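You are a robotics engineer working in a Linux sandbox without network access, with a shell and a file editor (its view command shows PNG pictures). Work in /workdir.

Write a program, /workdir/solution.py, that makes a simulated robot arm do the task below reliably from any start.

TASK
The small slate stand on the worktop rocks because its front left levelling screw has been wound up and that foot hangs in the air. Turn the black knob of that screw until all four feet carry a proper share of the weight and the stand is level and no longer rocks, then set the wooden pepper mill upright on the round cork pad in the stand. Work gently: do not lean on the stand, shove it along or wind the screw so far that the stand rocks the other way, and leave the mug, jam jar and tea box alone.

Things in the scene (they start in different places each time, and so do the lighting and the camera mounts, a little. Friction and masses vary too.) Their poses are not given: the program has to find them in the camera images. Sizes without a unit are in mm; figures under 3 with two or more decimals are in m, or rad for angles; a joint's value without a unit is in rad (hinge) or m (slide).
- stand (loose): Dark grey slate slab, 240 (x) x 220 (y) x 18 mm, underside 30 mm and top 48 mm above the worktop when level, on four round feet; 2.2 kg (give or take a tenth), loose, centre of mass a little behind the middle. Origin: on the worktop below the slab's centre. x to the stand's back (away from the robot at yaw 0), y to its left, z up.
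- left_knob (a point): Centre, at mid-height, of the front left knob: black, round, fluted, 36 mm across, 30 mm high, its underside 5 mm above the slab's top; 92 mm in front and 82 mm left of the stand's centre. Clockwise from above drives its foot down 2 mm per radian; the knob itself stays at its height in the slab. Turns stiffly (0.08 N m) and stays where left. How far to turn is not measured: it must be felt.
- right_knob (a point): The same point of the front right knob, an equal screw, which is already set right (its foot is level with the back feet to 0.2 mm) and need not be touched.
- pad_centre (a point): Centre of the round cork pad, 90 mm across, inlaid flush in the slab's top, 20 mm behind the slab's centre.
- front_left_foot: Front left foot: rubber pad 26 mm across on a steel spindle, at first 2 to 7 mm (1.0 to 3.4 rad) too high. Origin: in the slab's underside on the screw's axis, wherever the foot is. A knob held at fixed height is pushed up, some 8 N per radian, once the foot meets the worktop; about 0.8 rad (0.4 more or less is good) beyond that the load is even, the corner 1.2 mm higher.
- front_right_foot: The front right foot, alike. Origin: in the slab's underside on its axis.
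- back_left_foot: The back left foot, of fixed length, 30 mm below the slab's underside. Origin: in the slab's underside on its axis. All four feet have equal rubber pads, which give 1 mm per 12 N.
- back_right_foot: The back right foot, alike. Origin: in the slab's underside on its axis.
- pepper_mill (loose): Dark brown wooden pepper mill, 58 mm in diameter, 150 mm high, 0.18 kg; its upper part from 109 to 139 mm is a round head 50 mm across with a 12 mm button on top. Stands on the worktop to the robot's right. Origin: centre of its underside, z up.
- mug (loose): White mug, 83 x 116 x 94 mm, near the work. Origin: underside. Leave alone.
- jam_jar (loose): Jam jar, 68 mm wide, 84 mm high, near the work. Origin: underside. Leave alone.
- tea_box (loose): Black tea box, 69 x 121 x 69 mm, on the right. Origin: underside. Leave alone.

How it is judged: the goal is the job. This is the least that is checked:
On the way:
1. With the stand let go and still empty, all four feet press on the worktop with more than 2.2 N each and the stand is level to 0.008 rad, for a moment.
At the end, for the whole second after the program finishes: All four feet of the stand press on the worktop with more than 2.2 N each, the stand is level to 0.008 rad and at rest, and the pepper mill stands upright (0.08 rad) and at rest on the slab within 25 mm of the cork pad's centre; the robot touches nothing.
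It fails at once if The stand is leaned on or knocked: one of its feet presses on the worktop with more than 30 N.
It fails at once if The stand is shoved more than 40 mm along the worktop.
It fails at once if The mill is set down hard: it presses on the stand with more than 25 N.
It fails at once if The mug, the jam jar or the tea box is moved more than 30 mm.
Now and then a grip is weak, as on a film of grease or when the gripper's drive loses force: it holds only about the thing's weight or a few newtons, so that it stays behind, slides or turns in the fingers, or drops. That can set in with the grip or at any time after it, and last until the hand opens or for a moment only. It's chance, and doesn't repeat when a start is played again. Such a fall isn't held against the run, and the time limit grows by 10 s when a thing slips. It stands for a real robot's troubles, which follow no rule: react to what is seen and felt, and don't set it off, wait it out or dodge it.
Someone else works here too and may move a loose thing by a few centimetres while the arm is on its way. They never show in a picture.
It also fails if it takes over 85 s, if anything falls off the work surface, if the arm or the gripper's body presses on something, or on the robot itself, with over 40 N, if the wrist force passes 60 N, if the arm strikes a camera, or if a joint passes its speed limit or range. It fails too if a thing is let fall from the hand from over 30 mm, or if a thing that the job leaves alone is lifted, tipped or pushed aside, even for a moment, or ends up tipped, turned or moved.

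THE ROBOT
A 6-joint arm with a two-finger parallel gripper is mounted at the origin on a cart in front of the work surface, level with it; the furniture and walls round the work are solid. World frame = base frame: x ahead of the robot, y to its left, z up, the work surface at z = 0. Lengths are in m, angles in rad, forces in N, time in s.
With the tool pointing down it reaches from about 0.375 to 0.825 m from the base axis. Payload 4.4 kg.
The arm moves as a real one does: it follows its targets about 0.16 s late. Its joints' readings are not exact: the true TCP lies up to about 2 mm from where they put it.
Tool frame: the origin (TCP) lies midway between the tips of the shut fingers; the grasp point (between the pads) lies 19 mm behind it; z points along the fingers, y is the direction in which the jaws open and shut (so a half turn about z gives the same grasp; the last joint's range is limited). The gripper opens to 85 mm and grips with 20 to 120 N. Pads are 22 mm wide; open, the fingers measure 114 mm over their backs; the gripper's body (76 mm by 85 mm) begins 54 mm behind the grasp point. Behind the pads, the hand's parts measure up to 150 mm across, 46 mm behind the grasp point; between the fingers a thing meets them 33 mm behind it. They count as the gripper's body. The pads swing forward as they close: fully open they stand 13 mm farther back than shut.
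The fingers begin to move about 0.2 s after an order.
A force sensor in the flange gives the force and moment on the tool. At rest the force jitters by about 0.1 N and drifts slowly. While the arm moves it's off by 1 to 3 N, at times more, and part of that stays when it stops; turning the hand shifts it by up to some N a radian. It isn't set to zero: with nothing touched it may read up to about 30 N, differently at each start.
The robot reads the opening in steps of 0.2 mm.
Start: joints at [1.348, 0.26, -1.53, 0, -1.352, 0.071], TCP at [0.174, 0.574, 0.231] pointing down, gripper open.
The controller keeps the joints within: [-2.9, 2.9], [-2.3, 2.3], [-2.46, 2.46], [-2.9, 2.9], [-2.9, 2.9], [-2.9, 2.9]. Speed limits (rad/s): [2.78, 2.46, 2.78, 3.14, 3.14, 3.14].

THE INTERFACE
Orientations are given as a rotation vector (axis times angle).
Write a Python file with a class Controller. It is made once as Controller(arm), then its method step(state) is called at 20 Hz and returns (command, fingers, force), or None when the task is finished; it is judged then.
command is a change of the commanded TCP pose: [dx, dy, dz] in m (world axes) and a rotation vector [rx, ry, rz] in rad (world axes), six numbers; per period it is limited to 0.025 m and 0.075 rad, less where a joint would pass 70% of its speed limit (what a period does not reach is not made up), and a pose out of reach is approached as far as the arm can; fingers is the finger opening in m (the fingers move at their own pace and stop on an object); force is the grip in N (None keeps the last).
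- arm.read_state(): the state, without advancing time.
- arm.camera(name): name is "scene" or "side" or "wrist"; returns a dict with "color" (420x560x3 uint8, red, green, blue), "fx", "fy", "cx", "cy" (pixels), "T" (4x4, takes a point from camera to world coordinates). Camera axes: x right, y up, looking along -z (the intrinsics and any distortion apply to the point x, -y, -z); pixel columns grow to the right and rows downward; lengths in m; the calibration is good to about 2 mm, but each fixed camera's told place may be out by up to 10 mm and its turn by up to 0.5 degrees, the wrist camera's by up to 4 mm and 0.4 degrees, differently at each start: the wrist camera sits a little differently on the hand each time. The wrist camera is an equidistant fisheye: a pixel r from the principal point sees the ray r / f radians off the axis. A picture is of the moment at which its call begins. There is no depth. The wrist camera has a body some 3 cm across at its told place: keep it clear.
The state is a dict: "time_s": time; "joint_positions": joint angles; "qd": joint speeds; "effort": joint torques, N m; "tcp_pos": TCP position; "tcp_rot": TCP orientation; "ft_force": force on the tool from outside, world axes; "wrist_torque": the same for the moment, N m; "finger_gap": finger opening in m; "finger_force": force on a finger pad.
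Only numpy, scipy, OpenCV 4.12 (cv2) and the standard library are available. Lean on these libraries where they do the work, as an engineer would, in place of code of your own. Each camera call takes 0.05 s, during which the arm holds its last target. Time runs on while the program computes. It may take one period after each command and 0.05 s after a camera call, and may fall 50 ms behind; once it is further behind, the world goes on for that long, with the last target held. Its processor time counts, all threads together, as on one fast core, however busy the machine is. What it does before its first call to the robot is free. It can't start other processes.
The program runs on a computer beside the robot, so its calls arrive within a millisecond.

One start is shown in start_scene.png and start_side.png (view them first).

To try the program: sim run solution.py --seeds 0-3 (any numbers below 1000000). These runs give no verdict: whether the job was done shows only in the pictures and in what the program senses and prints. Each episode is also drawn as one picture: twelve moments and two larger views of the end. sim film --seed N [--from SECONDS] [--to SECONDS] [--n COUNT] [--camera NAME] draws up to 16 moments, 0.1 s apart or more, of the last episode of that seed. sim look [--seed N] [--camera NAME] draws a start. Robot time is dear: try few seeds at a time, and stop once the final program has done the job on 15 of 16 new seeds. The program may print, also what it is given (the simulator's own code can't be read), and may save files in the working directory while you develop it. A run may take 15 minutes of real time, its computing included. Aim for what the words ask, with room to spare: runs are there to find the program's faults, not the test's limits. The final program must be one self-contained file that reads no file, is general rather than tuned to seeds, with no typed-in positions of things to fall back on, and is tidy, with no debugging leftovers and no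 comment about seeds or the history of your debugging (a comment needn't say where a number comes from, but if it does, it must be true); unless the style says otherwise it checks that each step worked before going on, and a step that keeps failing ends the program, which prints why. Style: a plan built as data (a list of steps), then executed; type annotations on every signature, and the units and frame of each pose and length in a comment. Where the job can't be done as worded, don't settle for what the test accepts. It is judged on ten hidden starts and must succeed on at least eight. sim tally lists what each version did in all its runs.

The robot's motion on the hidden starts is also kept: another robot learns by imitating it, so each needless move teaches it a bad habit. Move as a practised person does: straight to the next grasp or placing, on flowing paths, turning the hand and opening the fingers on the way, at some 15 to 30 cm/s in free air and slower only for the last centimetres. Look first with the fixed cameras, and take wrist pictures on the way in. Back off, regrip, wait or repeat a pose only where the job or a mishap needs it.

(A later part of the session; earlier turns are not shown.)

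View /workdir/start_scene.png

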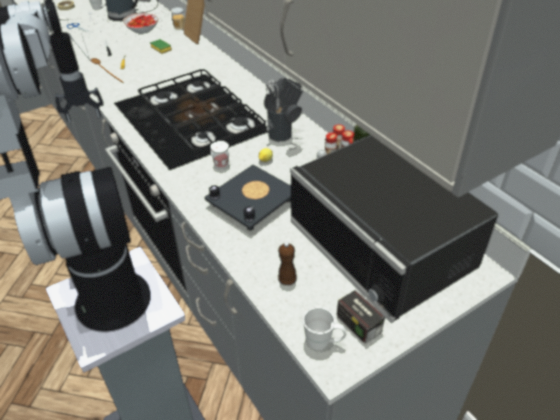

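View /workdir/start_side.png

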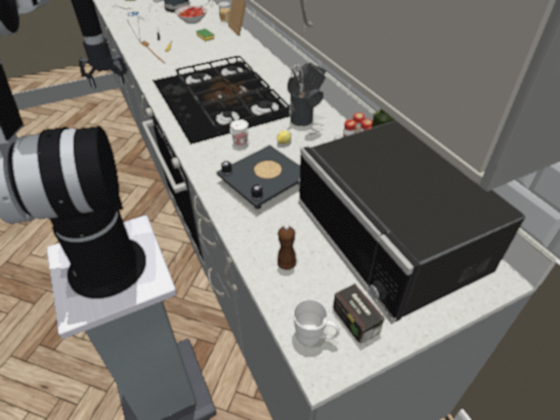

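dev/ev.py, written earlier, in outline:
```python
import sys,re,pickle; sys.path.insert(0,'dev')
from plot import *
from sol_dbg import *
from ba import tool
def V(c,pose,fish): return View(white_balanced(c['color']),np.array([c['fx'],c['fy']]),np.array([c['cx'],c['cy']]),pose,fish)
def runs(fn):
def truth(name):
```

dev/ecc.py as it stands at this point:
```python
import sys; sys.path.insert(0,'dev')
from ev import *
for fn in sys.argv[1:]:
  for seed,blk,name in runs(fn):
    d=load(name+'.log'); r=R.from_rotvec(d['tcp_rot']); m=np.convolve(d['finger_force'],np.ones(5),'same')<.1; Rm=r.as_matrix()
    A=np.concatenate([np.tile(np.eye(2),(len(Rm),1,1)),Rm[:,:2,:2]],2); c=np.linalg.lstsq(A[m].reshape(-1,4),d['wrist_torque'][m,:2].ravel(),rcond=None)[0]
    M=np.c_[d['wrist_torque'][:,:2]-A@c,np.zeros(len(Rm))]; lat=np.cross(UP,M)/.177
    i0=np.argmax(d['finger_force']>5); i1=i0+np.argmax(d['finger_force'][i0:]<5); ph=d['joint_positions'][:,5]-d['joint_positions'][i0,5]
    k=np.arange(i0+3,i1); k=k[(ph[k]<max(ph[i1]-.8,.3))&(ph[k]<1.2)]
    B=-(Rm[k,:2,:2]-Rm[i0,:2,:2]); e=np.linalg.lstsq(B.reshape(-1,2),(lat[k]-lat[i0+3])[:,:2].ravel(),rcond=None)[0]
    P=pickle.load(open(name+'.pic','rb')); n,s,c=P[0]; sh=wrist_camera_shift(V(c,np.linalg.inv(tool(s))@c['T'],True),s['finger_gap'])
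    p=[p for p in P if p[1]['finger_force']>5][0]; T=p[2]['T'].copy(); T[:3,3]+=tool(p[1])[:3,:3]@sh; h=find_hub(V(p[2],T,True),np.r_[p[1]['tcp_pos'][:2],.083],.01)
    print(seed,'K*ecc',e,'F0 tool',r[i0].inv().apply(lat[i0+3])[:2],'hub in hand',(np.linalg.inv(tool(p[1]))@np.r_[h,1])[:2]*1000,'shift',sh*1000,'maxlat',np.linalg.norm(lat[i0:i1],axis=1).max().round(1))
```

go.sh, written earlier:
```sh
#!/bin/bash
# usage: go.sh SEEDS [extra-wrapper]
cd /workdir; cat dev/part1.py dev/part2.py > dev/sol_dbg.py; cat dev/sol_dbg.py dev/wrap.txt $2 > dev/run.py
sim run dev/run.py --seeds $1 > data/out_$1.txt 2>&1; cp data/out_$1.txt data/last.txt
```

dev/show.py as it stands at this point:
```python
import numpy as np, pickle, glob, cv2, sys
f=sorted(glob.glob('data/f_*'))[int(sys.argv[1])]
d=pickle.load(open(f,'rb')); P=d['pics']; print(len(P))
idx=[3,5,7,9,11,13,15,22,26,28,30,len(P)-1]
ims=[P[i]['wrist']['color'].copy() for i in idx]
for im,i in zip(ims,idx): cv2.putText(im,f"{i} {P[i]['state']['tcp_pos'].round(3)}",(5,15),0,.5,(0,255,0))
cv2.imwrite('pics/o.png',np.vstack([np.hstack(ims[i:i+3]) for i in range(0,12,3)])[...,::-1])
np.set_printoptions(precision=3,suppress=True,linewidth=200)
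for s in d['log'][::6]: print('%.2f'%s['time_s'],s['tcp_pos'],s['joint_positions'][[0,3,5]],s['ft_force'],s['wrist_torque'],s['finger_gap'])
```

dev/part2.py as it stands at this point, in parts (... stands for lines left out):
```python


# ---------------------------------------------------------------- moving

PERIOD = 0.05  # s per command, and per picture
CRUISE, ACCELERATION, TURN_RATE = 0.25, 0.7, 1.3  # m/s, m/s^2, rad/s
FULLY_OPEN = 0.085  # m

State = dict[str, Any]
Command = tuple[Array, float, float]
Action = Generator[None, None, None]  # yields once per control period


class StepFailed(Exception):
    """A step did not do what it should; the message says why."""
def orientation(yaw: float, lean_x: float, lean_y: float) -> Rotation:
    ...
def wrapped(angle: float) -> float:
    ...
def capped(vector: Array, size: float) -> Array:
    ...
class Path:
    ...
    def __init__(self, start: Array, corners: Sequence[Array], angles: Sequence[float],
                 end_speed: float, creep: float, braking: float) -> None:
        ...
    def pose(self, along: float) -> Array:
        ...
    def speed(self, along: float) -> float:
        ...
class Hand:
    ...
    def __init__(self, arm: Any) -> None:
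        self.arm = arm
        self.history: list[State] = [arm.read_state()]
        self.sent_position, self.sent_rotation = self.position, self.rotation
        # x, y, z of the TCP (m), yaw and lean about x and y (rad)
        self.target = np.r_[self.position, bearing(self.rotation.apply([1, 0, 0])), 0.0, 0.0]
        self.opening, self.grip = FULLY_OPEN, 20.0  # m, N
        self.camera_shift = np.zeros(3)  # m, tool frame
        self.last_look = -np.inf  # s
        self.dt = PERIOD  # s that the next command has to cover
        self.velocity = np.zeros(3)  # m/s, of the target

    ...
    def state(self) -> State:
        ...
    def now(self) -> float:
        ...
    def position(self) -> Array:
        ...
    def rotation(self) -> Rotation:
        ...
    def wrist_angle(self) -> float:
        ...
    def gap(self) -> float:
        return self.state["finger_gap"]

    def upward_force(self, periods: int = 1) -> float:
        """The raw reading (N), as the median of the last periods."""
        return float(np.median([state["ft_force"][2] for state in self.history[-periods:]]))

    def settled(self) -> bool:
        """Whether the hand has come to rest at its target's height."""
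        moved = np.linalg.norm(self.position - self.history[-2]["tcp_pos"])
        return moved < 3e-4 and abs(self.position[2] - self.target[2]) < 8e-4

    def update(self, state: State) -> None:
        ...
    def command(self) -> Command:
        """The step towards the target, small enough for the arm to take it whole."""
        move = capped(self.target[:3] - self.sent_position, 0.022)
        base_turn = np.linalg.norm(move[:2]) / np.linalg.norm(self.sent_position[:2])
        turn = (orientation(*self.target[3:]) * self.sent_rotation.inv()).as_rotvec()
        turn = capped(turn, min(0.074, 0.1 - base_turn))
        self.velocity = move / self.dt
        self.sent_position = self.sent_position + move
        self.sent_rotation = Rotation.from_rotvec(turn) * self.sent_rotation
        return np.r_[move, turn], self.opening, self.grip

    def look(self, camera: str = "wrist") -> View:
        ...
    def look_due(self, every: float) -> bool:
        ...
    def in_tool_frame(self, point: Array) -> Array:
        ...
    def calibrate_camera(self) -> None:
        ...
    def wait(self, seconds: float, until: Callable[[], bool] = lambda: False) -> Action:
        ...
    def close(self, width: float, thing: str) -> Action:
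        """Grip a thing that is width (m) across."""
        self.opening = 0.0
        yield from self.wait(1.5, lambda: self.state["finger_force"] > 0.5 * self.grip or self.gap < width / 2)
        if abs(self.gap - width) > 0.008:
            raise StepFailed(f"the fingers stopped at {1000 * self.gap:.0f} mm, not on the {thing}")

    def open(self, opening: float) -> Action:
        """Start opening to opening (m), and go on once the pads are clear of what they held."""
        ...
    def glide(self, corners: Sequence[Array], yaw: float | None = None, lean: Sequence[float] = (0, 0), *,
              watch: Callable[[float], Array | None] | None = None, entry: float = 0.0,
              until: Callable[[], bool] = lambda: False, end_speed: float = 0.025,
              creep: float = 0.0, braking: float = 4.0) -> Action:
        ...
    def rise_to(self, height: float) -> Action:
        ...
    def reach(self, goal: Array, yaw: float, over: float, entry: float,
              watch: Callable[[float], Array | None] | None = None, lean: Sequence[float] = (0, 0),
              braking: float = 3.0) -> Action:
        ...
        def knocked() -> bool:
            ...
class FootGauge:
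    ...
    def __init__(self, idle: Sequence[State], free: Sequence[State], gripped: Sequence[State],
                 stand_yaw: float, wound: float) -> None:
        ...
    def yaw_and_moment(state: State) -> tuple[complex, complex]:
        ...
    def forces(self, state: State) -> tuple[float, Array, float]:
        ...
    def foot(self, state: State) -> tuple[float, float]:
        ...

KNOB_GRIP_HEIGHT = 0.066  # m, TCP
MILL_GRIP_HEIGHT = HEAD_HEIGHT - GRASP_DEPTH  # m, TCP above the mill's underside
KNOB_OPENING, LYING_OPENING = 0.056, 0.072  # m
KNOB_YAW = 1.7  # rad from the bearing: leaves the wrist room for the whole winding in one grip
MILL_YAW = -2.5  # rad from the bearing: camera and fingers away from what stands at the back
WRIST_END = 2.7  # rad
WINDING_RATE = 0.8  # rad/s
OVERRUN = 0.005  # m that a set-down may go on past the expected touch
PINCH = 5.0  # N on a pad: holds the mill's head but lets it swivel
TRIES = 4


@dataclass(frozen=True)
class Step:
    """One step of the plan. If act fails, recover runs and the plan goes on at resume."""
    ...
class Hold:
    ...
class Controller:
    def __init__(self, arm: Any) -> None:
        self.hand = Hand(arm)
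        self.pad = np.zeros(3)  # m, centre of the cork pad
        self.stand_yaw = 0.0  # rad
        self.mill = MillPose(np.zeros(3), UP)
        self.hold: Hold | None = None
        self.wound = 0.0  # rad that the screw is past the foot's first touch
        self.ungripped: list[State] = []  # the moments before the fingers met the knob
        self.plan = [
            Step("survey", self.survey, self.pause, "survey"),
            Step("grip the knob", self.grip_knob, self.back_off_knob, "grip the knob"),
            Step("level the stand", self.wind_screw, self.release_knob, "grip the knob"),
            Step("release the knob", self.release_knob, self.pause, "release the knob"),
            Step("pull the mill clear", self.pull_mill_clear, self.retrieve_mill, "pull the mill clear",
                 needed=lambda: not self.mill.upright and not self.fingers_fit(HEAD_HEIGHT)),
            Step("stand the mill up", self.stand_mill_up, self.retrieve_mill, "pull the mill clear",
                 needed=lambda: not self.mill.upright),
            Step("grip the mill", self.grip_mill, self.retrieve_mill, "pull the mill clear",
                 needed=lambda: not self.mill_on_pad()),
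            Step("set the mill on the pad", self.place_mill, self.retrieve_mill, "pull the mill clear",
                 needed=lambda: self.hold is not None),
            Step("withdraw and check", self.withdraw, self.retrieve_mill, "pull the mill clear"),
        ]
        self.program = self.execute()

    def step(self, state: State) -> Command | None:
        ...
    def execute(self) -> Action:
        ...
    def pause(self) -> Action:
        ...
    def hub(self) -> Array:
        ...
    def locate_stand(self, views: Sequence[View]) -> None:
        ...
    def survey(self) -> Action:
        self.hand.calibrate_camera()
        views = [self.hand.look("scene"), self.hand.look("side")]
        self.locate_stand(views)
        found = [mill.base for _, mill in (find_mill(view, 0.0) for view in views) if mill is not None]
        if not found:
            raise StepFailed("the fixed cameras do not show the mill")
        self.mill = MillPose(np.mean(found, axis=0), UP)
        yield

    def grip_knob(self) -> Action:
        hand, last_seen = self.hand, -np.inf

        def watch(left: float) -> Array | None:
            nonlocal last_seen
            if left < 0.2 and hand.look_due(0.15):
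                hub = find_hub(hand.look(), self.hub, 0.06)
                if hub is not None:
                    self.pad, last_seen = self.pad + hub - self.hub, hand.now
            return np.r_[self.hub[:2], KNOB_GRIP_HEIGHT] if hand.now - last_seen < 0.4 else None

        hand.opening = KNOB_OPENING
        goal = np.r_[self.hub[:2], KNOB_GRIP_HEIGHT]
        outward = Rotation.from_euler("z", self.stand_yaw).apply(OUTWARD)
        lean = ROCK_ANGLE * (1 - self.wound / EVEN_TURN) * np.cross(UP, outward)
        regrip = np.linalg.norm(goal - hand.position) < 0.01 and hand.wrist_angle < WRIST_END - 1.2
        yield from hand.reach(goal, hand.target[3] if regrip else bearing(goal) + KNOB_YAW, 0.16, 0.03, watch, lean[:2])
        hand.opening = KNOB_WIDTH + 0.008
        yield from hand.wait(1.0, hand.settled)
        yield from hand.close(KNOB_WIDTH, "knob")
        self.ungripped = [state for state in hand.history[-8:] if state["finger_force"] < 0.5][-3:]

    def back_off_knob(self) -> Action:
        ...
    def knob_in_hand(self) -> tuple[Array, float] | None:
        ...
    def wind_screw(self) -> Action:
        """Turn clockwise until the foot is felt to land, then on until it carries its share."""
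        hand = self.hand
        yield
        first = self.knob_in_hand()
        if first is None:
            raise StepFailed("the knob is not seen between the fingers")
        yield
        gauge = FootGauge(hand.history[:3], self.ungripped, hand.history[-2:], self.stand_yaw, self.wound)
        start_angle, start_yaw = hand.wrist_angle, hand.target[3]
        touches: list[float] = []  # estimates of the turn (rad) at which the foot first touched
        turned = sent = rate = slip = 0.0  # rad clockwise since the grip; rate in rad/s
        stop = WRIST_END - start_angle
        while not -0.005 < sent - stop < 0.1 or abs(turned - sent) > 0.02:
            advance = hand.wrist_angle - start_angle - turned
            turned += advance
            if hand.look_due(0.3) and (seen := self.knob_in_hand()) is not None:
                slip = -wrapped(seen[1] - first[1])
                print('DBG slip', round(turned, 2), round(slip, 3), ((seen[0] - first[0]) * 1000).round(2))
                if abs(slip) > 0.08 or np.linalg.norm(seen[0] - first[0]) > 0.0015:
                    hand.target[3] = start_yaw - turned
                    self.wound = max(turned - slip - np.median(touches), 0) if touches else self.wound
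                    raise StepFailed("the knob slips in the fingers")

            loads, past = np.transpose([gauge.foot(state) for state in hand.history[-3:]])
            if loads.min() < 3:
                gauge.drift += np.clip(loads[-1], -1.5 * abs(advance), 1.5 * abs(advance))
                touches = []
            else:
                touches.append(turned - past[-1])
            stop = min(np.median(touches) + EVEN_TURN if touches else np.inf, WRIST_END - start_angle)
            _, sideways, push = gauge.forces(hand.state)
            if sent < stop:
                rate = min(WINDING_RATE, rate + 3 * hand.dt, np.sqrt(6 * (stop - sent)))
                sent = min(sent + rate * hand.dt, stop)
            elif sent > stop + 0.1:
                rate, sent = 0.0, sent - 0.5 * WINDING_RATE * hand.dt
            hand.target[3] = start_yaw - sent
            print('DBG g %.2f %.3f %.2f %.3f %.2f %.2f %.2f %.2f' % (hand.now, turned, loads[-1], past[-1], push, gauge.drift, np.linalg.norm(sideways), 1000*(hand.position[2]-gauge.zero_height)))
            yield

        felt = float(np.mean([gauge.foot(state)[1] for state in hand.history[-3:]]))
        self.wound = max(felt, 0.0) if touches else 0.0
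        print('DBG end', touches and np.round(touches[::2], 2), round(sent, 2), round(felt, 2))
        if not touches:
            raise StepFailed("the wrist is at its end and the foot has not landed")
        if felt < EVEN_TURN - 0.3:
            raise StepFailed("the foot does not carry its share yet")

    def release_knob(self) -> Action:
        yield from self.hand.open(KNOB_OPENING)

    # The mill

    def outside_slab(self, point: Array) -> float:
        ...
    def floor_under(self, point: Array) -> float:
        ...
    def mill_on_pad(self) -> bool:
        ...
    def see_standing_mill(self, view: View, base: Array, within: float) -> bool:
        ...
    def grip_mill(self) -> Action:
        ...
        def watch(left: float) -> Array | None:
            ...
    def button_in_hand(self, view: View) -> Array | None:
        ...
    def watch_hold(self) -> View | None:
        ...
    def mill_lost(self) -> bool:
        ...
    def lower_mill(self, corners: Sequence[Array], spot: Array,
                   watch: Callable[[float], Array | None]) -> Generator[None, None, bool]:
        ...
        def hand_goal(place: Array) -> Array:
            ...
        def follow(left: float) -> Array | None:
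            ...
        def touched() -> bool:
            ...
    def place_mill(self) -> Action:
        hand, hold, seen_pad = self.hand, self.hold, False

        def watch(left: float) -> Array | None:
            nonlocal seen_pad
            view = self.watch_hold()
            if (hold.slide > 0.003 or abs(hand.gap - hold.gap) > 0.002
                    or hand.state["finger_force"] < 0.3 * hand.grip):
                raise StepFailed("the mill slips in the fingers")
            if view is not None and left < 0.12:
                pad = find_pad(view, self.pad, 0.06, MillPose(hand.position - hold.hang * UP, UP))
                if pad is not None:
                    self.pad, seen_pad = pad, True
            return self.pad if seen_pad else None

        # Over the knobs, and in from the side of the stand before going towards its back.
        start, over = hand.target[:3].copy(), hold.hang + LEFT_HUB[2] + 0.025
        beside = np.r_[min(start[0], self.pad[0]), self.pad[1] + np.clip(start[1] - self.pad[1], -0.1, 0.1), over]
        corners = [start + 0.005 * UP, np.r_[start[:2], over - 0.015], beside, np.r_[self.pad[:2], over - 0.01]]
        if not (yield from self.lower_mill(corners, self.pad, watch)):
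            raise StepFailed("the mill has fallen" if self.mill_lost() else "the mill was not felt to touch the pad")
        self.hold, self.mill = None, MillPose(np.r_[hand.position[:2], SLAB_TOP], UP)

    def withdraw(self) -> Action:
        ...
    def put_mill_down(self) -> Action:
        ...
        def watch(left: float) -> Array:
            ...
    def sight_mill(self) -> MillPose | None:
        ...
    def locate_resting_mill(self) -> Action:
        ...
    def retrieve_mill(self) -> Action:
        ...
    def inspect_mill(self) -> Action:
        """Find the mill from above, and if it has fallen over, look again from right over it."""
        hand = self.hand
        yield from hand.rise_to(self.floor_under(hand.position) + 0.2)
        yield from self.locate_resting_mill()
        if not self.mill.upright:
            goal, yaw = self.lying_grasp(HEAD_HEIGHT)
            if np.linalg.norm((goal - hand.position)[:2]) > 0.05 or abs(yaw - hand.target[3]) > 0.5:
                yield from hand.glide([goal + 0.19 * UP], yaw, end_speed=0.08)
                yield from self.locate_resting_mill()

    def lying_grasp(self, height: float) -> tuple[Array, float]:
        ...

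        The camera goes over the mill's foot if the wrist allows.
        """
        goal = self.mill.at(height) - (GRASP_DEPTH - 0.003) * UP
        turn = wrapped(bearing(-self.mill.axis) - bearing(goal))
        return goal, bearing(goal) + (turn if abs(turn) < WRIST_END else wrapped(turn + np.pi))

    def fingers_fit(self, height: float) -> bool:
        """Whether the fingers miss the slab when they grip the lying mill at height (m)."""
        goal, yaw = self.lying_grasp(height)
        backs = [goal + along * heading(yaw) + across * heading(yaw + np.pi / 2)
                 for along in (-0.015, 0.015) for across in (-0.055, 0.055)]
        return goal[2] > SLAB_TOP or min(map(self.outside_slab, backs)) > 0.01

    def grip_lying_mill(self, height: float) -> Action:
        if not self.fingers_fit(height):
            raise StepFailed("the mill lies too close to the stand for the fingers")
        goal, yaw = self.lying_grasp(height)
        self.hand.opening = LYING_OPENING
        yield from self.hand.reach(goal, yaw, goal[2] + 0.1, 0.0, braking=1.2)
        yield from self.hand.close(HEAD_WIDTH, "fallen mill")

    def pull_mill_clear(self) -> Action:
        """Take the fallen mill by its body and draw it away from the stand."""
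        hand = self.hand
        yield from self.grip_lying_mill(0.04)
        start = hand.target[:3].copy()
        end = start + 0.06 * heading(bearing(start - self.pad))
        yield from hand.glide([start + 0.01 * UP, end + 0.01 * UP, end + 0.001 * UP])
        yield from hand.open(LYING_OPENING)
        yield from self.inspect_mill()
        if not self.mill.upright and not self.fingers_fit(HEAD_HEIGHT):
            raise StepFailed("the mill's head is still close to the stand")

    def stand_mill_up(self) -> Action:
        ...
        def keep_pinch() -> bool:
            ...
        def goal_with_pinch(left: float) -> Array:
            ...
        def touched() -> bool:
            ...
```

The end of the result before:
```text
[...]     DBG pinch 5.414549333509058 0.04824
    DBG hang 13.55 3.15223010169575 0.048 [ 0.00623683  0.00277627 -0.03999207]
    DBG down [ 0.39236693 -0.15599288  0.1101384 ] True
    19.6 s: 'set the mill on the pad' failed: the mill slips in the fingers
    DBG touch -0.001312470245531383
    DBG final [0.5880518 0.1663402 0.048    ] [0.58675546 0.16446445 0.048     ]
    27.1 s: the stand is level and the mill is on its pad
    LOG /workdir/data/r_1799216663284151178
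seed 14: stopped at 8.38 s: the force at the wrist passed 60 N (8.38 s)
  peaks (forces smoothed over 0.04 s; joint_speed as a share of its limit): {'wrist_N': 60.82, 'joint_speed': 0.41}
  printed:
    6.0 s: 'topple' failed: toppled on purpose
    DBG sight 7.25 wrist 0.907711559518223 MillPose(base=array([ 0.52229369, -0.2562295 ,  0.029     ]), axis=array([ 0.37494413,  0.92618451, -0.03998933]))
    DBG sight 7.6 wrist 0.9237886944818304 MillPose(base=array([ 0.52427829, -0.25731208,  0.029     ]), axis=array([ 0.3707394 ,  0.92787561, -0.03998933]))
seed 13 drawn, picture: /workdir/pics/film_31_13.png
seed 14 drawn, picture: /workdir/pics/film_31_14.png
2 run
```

```bash
cd /workdir; grep 'DBG carry' data/last.txt | head -24; sim film --seed 13 --from 11 --to 20.5 --n 16 --camera scene
```

View /workdir/pics/film_31_14.png

View /workdir/pics/part_3_13.png

```text
    DBG carry 19.35 [ 0.4083 -0.1548  0.1058] [  1.4   0.6 -40. ] 0.0468 15.7
    DBG carry 19.55 [ 0.3999 -0.1525  0.1219] [  7.2  -1.6 -39.9] 0.04704 3.7
    DBG carry 22.2 [ 0.4047 -0.1488  0.1057] [  0.8   0.9 -40. ] 0.0468 19.8
    DBG carry 22.4 [ 0.3966 -0.1467  0.1215] [  0.8   0.9 -40. ] 0.046560000000000004 20.9
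    DBG carry 22.6 [ 0.403  -0.1468  0.1621] [  0.8   0.9 -40. ] 0.046560000000000004 20.9
    DBG carry 22.8 [ 0.4035 -0.1215  0.1871] [  0.8   0.9 -40. ] 0.046560000000000004 20.9
    DBG carry 23.0 [ 0.4095 -0.0739  0.2061] [  0.9   0.9 -40. ] 0.046560000000000004 20.9
    DBG carry 23.2 [ 0.4106 -0.0236  0.2114] [  1.1   0.8 -40. ] 0.046560000000000004 20.9
    DBG carry 23.4 [0.4154 0.0244 0.2115] [  0.8   0.9 -40. ] 0.046560000000000004 20.9
    DBG carry 23.6 [0.4376 0.0669 0.2137] [  0.8   0.9 -40. ] 0.046560000000000004 20.9
    DBG carry 23.8 [0.4734 0.1002 0.2111] [  0.8   0.9 -40. ] 0.046560000000000004 20.9
    DBG carry 24.0 [0.5165 0.1254 0.2068] [  0.7   0.9 -40. ] 0.046560000000000004 20.9
    DBG carry 24.2 [0.556  0.1465 0.194 ] [  0.9   0.9 -40. ] 0.046560000000000004 20.9
    DBG carry 24.4 [0.5757 0.1569 0.1773] [  0.8   0.9 -40. ] 0.046560000000000004 20.9
    DBG carry 24.6 [0.5834 0.1617 0.1703] [  0.9   0.9 -40. ] 0.046560000000000004 20.9
    DBG carry 24.8 [0.5859 0.1635 0.1651] [  0.8   0.9 -40. ] 0.046560000000000004 20.9
    DBG carry 25.0 [0.5865 0.164  0.1595] [  0.9   0.9 -40. ] 0.046560000000000004 20.9
    DBG carry 25.2 [0.5872 0.1643 0.1575] [  0.9   0.9 -40. ] 0.046560000000000004 20.9
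    DBG carry 25.4 [0.5878 0.1647 0.157 ] [  0.8   0.9 -40. ] 0.046560000000000004 20.9
    DBG carry 25.6 [0.5881 0.1649 0.1561] [  0.8   0.9 -40. ] 0.046560000000000004 20.9
    DBG carry 25.8 [0.5885 0.165  0.1551] [  0.8   0.9 -40. ] 0.046560000000000004 20.9
    DBG carry 26.0 [0.5889 0.1652 0.1545] [  0.9   0.9 -40. ] 0.046560000000000004 20.9
picture: /workdir/pics/part_3_13.png
```

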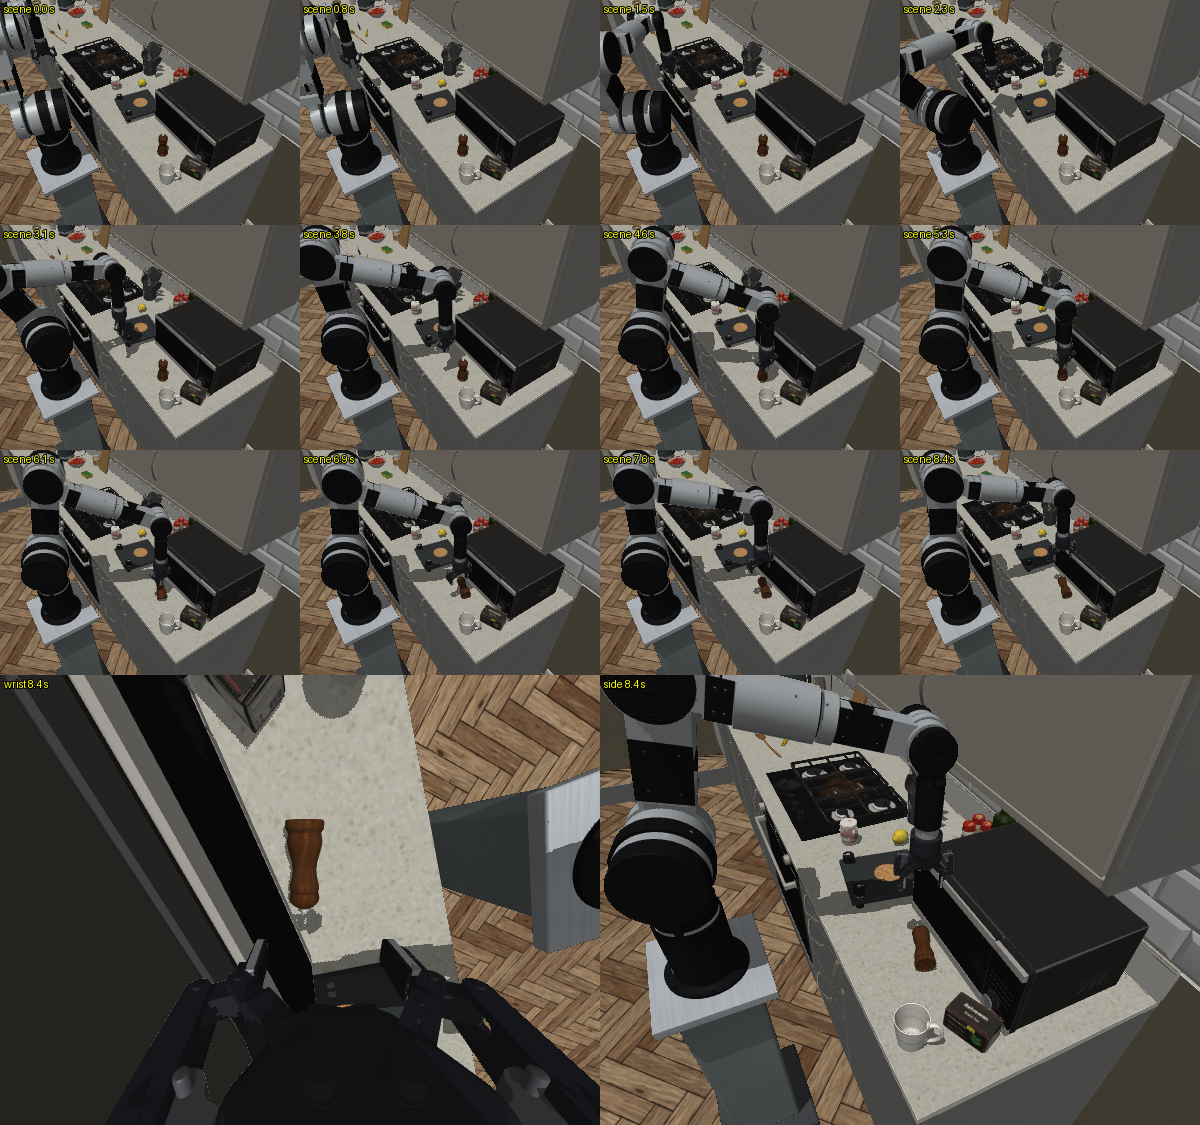

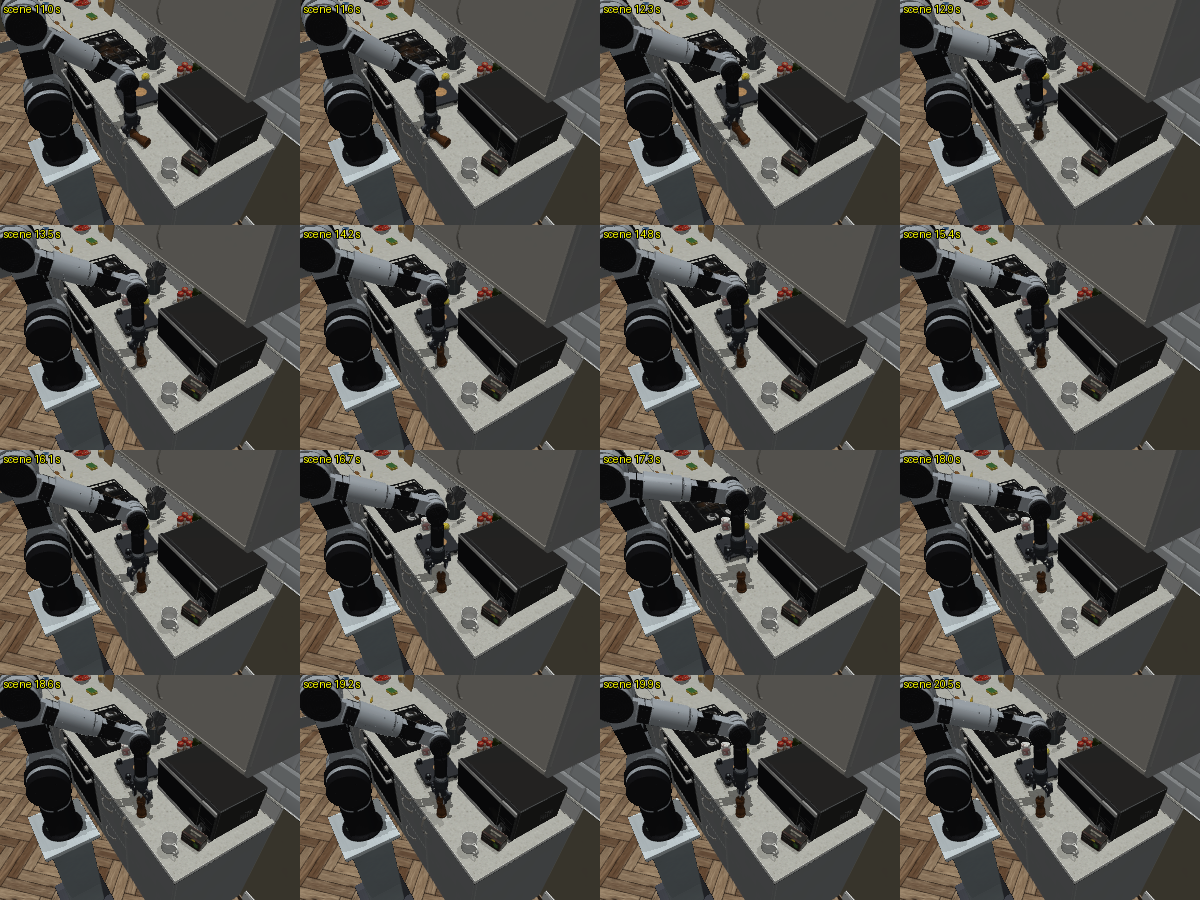

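```bash
cd /workdir; python3 - <<'E'
import sys; sys.path.insert(0,'dev')
from ev import *
P=pickle.load(open(sorted(glob.glob('data/f_*'))[2],'rb'))['pics']
xs=np.arange(.5,.72,.001); zs=np.arange(.34,-.005,-.001); X,Z=np.meshgrid(xs,zs); ims=[]
for i,n in((0,'side'),(0,'scene'),(27,'wrist'),(29,'wrist'),(32,'wrist')):
    v=V(P[i][n],P[i][n]['T'],n=='wrist'); im=np.mean([v.colours(np.stack([X,X*0+y,Z],-1)) for y in(-.17,-.19,-.21)],0); ims.append(im); print(v.eye)
out=[(255*(np.clip(i,0,255)/255)**.6).astype('u1') for i in ims+[np.stack([ims[0].mean(2),ims[2].mean(2),ims[4].mean(2)],-1)]]
out=[cv2.resize(o,None,fx=1.4,fy=1.4) for o in out]
for o in out:
    for z in(0,.1,.2,.25,.3): cv2.putText(o,'-%.2f'%z,(0,int((.34-z)*1400)+4),0,.4,(255,0,0))
    for x in(.55,.6,.65): cv2.line(o,(int((x-.5)*1400),0),(int((x-.5)*1400),600),(0,255,0))
cv2.imwrite('pics/o.png',np.hstack(out)[...,::-1])
E
```

View /workdir/pics/o.png

```text
[ 0.114 -0.916  0.959]
[-0.147 -1.099  1.253]
[ 0.561 -0.191  0.395]
[ 0.568 -0.238  0.391]
[ 0.568 -0.239  0.313]
```

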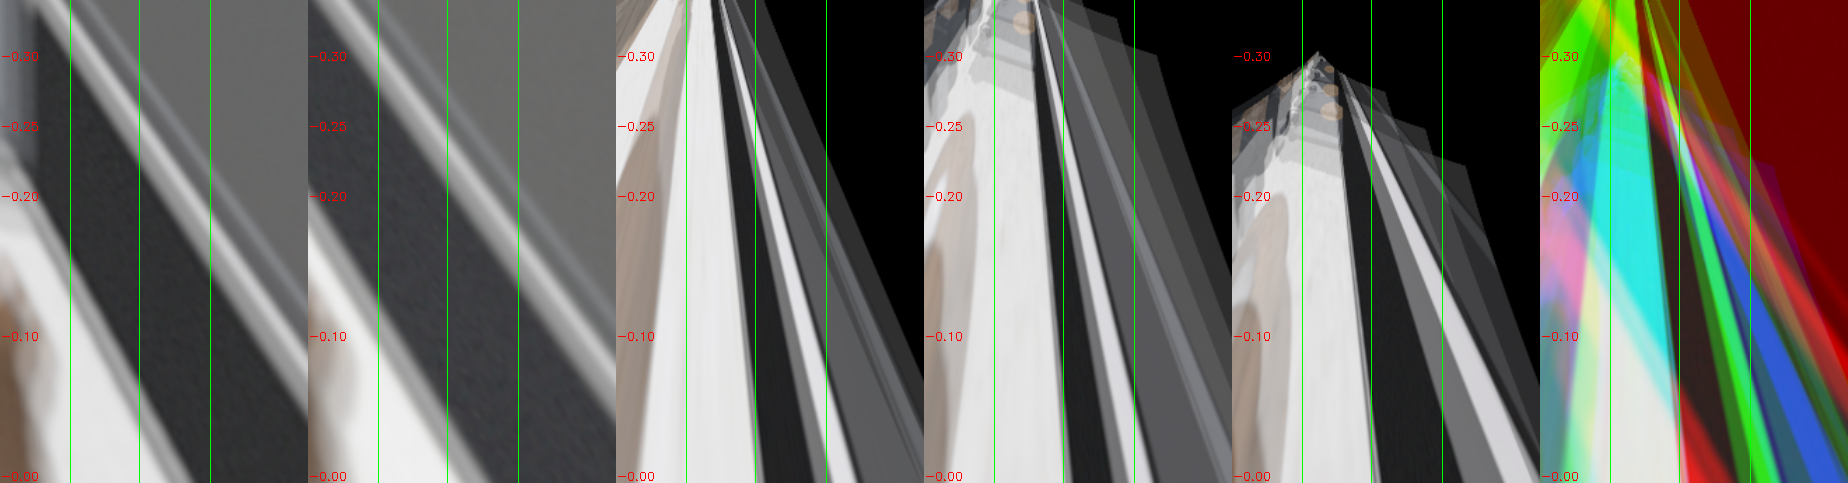

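```bash
cd /workdir; python3 - <<'E'
s=open('dev/part2.py').read()
def rep(a,b):
    global s
    assert s.count(a)>=1,a
    s=s.replace(a,b)
rep('''        yield from self.wait(1.5, lambda: self.state["finger_force"] > 0.5 * self.grip or self.gap < width / 2)
''','''        yield from self.wait(0.9, lambda: self.gripping() or self.gap < width / 2)
''')
rep('''not on the {thing}")
''','''not on the {thing}")
        if not self.gripping():
            raise StepFailed(f"the grip on the {thing} is weak")
''')
rep("    def settled(",'''    def gripping(self) -> bool:
        return self.state["finger_force"] > 0.55 * GRIP

    def settled(''')
rep("self.opening, self.grip = FULLY_OPEN, 20.0  # m, N","self.opening = FULLY_OPEN  # m")
rep("self.opening, self.grip","self.opening, GRIP")
rep("FULLY_OPEN = 0.085  # m\n","FULLY_OPEN = 0.085  # m\nGRIP = 20.0  # N\n")
rep('''            if (hold.slide > 0.003 or abs(hand.gap - hold.gap) > 0.002
                    or hand.state["finger_force"] < 0.3 * hand.grip):''','''            if hold.slide > 0.003 or abs(hand.gap - hold.gap) > 0.002 or not hand.gripping():''')
rep("        self.wound = 0.0  # rad that the screw is past the foot's first touch\n","        self.touch_direction: float | None = None  # rad from x: the knob's pointer as the foot landed\n        self.empty_worktop: View | None = None  # a picture from before the arm came in\n")
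rep("        lean = ROCK_ANGLE * (1 - self.wound / EVEN_TURN) * np.cross(UP, outward)","        lean = ROCK_ANGLE * np.cross(UP, outward) * (1 if self.touch_direction is None else 0.5)")
rep("        self.mill = MillPose(np.mean(found, axis=0), UP)\n","        self.mill, self.empty_worktop = MillPose(np.mean(found, axis=0), UP), views[-1]\n")
a=s.index("        yield\n        gauge = FootGauge"); b=s.index("    def release_knob")
s=s[:a]+'''        start_direction = bearing(hand.rotation.apply(heading(first[1])))
        wound = 0.0 if self.touch_direction is None else max(wrapped(self.touch_direction - start_direction), 0.0)
        yield
        gauge = FootGauge(hand.history[:3], self.ungripped, hand.history[-2:], self.stand_yaw, wound)
        start_angle, start_yaw = hand.wrist_angle, hand.target[3]
        touches: list[float] = []  # estimates of the turn (rad) at which the foot first touched
        turned = sent = rate = 0.0  # rad clockwise since the grip, measured and commanded; rad/s
        stop = room = WRIST_END - start_angle
        while not -0.005 < sent - stop < 0.1 or abs(turned - sent) > 0.02:
            advance = hand.wrist_angle - start_angle - turned
            turned += advance
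            seen = self.knob_in_hand() if hand.look_due(0.3) else None
            if seen: print('DBG slip', round(turned, 2), round(wrapped(seen[1] - first[1]), 3), ((seen[0] - first[0]) * 1000).round(2))
            if not hand.gripping() or seen and (abs(wrapped(seen[1] - first[1])) > 0.08
                                                or np.linalg.norm(seen[0] - first[0]) > 0.0012):
                raise StepFailed("the knob slips in the fingers")

            loads, past = np.transpose([gauge.foot(state) for state in hand.history[-3:]])
            if loads.min() > LANDED_LOAD:
                touches.append(turned - past[-1])
                self.touch_direction = start_direction - float(np.median(touches[:3]))
            else:
                touches.clear()
                gauge.drift += np.clip(loads[-1], -1.5 * abs(advance), 1.5 * abs(advance))
                if seen and not wound:
                    self.touch_direction = None
            stop = min(np.median(touches) + EVEN_TURN, room) if touches else room

            if sent < stop:
                rate = min(WINDING_RATE, rate + 3 * hand.dt, np.sqrt(6 * (stop - sent)))
                sent = min(sent + rate * hand.dt, stop)
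            elif sent > stop + 0.1:
                rate, sent = 0.0, sent - 0.5 * WINDING_RATE * hand.dt
            hand.target[3] = start_yaw - sent
            print('DBG g %.2f %.3f %.2f %.3f %.2f %.2f %.2f %.2f' % (hand.now, turned, loads[-1], past[-1], gauge.forces(hand.state)[2], gauge.drift, np.linalg.norm(gauge.forces(hand.state)[1]), 1000*(hand.position[2]-gauge.zero_height)))
            yield

        felt = float(np.mean([gauge.foot(state)[1] for state in hand.history[-3:]]))
        print('DBG end', touches and np.round(touches[::2], 2), round(sent, 2), round(felt, 2), round(wound, 2))
        if not touches or stop == room:
            raise StepFailed("the wrist is at the end of its range")
        if abs(felt - EVEN_TURN) > 0.3:
            raise StepFailed(f"the foot feels {felt:.2f} rad past its first touch, not {EVEN_TURN}")
        print(f"{hand.now:.1f} s: turned the knob {turned:.2f} rad, {felt:.2f} rad past the foot's first touch")

'''+s[b:]
rep("WINDING_RATE = 0.8  # rad/s\n","WINDING_RATE = 0.8  # rad/s\nLANDED_LOAD = 3.0  # N on the foot that the sensor's noise does not reach\n")
rep('''        beside = np.r_[min(start[0], self.pad[0]), self.pad[1] + np.clip(start[1] - self.pad[1], -0.1, 0.1), over]
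        corners = [start + 0.005 * UP, np.r_[start[:2], over - 0.015], beside, np.r_[self.pad[:2], over - 0.01]]
''','''        corners = [start + 0.005 * UP, np.r_[start[:2], over - 0.015], np.r_[self.pad[:2], over - 0.01]]
        if self.outside_slab(start) > 0.02:
            beside = self.pad[1] + np.clip(start[1] - self.pad[1], -0.1, 0.1)
            corners.insert(2, np.array([min(start[0], self.pad[0] - 0.07), beside, over]))
''')
rep("hand.glide([goal + 0.19 * UP], yaw, end_speed=0.08)","hand.glide([np.r_[hand.target[:2], LOOKING_HEIGHT], np.r_[goal[:2], LOOKING_HEIGHT]],\n                                      yaw, end_speed=0.08)")
rep("hand.rise_to(self.floor_under(hand.position) + 0.2)","hand.rise_to(LOOKING_HEIGHT)")
rep("hand.glide([np.r_[hand.target[:2], LOOKING_HEIGHT], np.r_[goal[:2], LOOKING_HEIGHT]],\n                                      yaw, end_speed=0.08)","hand.glide([np.r_[goal[:2], LOOKING_HEIGHT]], yaw, end_speed=0.08)")
rep("OVERRUN = ","LOOKING_HEIGHT = 0.27  # m, TCP: above everything on the worktop\nOVERRUN = ")
a=s.index("    def fingers_fit"); b=s.index("    def grip_lying_mill")
s=s[:a]+'''    def hand_fits(self, height: float) -> bool:
        """Whether the hand has room to grip the lying mill height (m) from its underside."""
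        goal, yaw = self.lying_grasp(height)
        along, across = heading(yaw), heading(yaw + np.pi / 2)
        finger_backs = [goal + a * along + b * across for a in (-0.015, 0.015) for b in (-0.055, 0.055)]
        if goal[2] < SLAB_TOP and min(map(self.outside_slab, finger_backs)) < 0.01:
            return False
        # Behind the mill, the knuckles and the camera must be over bare worktop, not over something dark.
        wide = [point * (1, 1, 0) for point in (goal + 0.085 * across, goal - 0.085 * across, goal + 0.1 * along)
                if point[0] > goal[0] and self.outside_slab(point) > 0.01]
        return not any(is_slate(self.empty_worktop.colours(point[None, None]) * 1.4).item() for point in wide)

'''+s[b:]
s=s.replace("fingers_fit","hand_fits")
rep("the mill lies too close to the stand for the fingers","there is no room for the hand where the mill lies")
rep("the mill's head is still close to the stand","there is still no room for the hand at the mill's head")
rep("        return not any(is_slate(self.empty_worktop.colours(point[None, None]) * 1.4).item() for point in wide)\n","        colours = [self.empty_worktop.colours(point[None, None])[0, 0] for point in wide]\n        return not any(rgb.max() < 100 and warmth(rgb) < 8 for rgb in colours)\n")
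open('dev/part2.py','w').write(s)
E
dev/go.sh 20-27; cp data/last.txt data/E.txt; python3 dev/ev.py data/E.txt; python3 dev/ecc.py data/E.txt
```

View /workdir/pics/o.png

```text
20  ran (17.5 s) over-wound L,R, yaw err [-0.114 -0.084 -0.014] turn 2.288 maxside 32.73 maxpush 13.23 |  {'wrist_N': 37.85, 'joint_speed': 0.35}; upsets: ['pepper_mill was moved 26 mm at 9.4 s']
      DBG end [1.5  1.55 1.53 1.54 1.49 1.48 1.39 1.46 1.59] 2.31 0.69 0.0
      7.3 s: turned the knob 2.29 rad, 0.69 rad past the foot's first touch
      DBG touch -0.0005622304811804951
      DBG final [0.55658785 0.12342088 0.048     ] [0.55604341 0.12195829 0.048     ]
21  ran (18.35 s) over-wound L,R, yaw err [ 0.066 -0.032  0.013] turn 2.017 maxside 33.0 maxpush 16.12 |  {'wrist_N': 39.73, 'joint_speed': 0.39}
      DBG end [1.22 1.21 1.24 1.26 1.22 1.19 1.24 1.26 1.21 1.2  1.19] 2.03 0.8 0.0
      6.8 s: turned the knob 2.02 rad, 0.80 rad past the foot's first touch
      DBG touch -0.0004009794046786336
      DBG final [0.57317132 0.17485509 0.048     ] [0.57175533 0.17305196 0.048     ]
22  ran (17.3 s) over-wound L,R, yaw err [0.052 0.093 0.005] turn 2.326 maxside 26.26 maxpush 13.59 |  {'wrist_N': 32.69, 'joint_speed': 0.36}
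      DBG end [1.54 1.56 1.52 1.5  1.54 1.52 1.43 1.48] 2.33 0.84 0.0
      7.3 s: turned the knob 2.33 rad, 0.84 rad past the foot's first touch
      DBG touch -0.0001725163572433297
      DBG final [0.55897399 0.09443087 0.048     ] [0.5589343  0.09478623 0.048     ]
23  ran (21.25 s) over-wound L,R, yaw err [-0.049 -0.062 -0.013] turn 1.46 maxside 35.87 maxpush 12.95 |  {'wrist_N': 39.0, 'joint_speed': 0.38}; upsets: ['pepper_mill was moved 27 mm at 8.9 s']
      DBG end [0.7  0.64 0.68 0.64 0.69 0.69 0.66 0.66 0.67] 1.47 0.79 0.0
      6.2 s: turned the knob 1.46 rad, 0.79 rad past the foot's first touch
      11.8 s: 'set the mill on the pad' failed: the mill slips in the fingers
      DBG touch 0.004445532293144899
      DBG touch -0.0003631113578552725
      DBG final [0.56244299 0.11565102 0.048     ] [0.55837857 0.11353787 0.048     ]
24  ran (18.05 s) over-wound L,R, yaw err [ 0.035  0.016 -0.017] turn 2.055 maxside 21.66 maxpush 10.92 |  {'wrist_N': 26.51, 'joint_speed': 0.36}; upsets: ['pepper_mill was moved 35 mm at 9.6 s']
      DBG end [1.34 1.27 1.27 1.27 1.25 1.24 1.27] 2.07 0.79 0.0
      7.0 s: turned the knob 2.05 rad, 0.79 rad past the foot's first touch
      DBG touch -0.0004427185727189642
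      DBG final [0.55805059 0.11503247 0.048     ] [0.55796084 0.11497056 0.048     ]
25  ran (20.4 s) over-wound L,R, yaw err [-0.02  -0.062 -0.02 ] turn 2.403 maxside 18.93 maxpush 12.38 |  {'wrist_N': 24.23, 'joint_speed': 0.36}
      DBG end [1.68 1.62 1.62 1.6  1.58 1.55] 2.42 0.82 0.0
      7.3 s: turned the knob 2.40 rad, 0.82 rad past the foot's first touch
      11.9 s: 'set the mill on the pad' failed: the mill slips in the fingers
      DBG touch -0.0006598718535528458
      DBG final [0.57243227 0.13376854 0.048     ] [0.57269936 0.13384984 0.048     ]
26  ran (17.6 s) over-wound L,R, yaw err [0.029 0.1   0.002] turn 1.971 maxside 25.86 maxpush 15.74 |  {'wrist_N': 34.12, 'joint_speed': 0.36}
      DBG end [1.25 1.27 1.2  1.18 1.18 1.16 1.16 1.13] 1.99 0.81 0.0
      6.8 s: turned the knob 1.97 rad, 0.81 rad past the foot's first touch
      DBG touch -0.00034899766676033117
      DBG final [0.57636915 0.13018284 0.048     ] [0.57545776 0.12998842 0.048     ]
27  ran (18.05 s) over-wound L,R, yaw err [-0.23  -0.01  -0.061] turn 3.102 maxside 22.43 maxpush 14.82 |  {'wrist_N': 25.37, 'joint_speed': 0.34}; upsets: ['pepper_mill was moved 32 mm at 10.2 s']
      DBG end [2.35 2.33 2.33 2.31 2.31 2.31 2.32 2.31] 3.11 0.8 0.0
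      8.4 s: turned the knob 3.10 rad, 0.80 rad past the foot's first touch
      DBG touch -0.00043810749146423744
      DBG final [0.54634181 0.0816238  0.048     ] [0.54620457 0.08236664 0.048     ]
      8 run
20 K*ecc [11.203  9.08 ] F0 tool [ 2.14  -4.356] hub in hand [-0.173  0.107] shift [-0.8 -0.8 -2. ] maxlat 32.8
21 K*ecc [5.321 7.548] F0 tool [ 2.933 -6.452] hub in hand [-0.238  0.292] shift [-1.8 -0.6 -2.6] maxlat 33.0
22 K*ecc [6.539 7.889] F0 tool [ 2.348 -5.458] hub in hand [-0.306  0.097] shift [ 0.9 -1.1 -4.1] maxlat 25.9
23 K*ecc [9.281 5.81 ] F0 tool [ 3.704 -9.148] hub in hand [-0.145  0.399] shift [ 0.3 -0.8 -2. ] maxlat 35.8
24 K*ecc [11.811  4.655] F0 tool [ 1.354 -1.311] hub in hand [-0.368  0.057] shift [-3.6  2.4 -4.5] maxlat 21.5
25 K*ecc [12.044  4.16 ] F0 tool [1.284 0.522] hub in hand [-0.33  -0.058] shift [ 1.2  1.7 -2.6] maxlat 19.1
26 K*ecc [4.289 6.977] F0 tool [ 2.869 -7.651] hub in hand [-0.96   0.263] shift [ 2.7  0.3 -2.9] maxlat 26.0
27 K*ecc [4.977 7.851] F0 tool [ 2.553 -8.89 ] hub in hand [-0.213  0.08 ] shift [-0.6 -2.9 -4.6] maxlat 22.3
```

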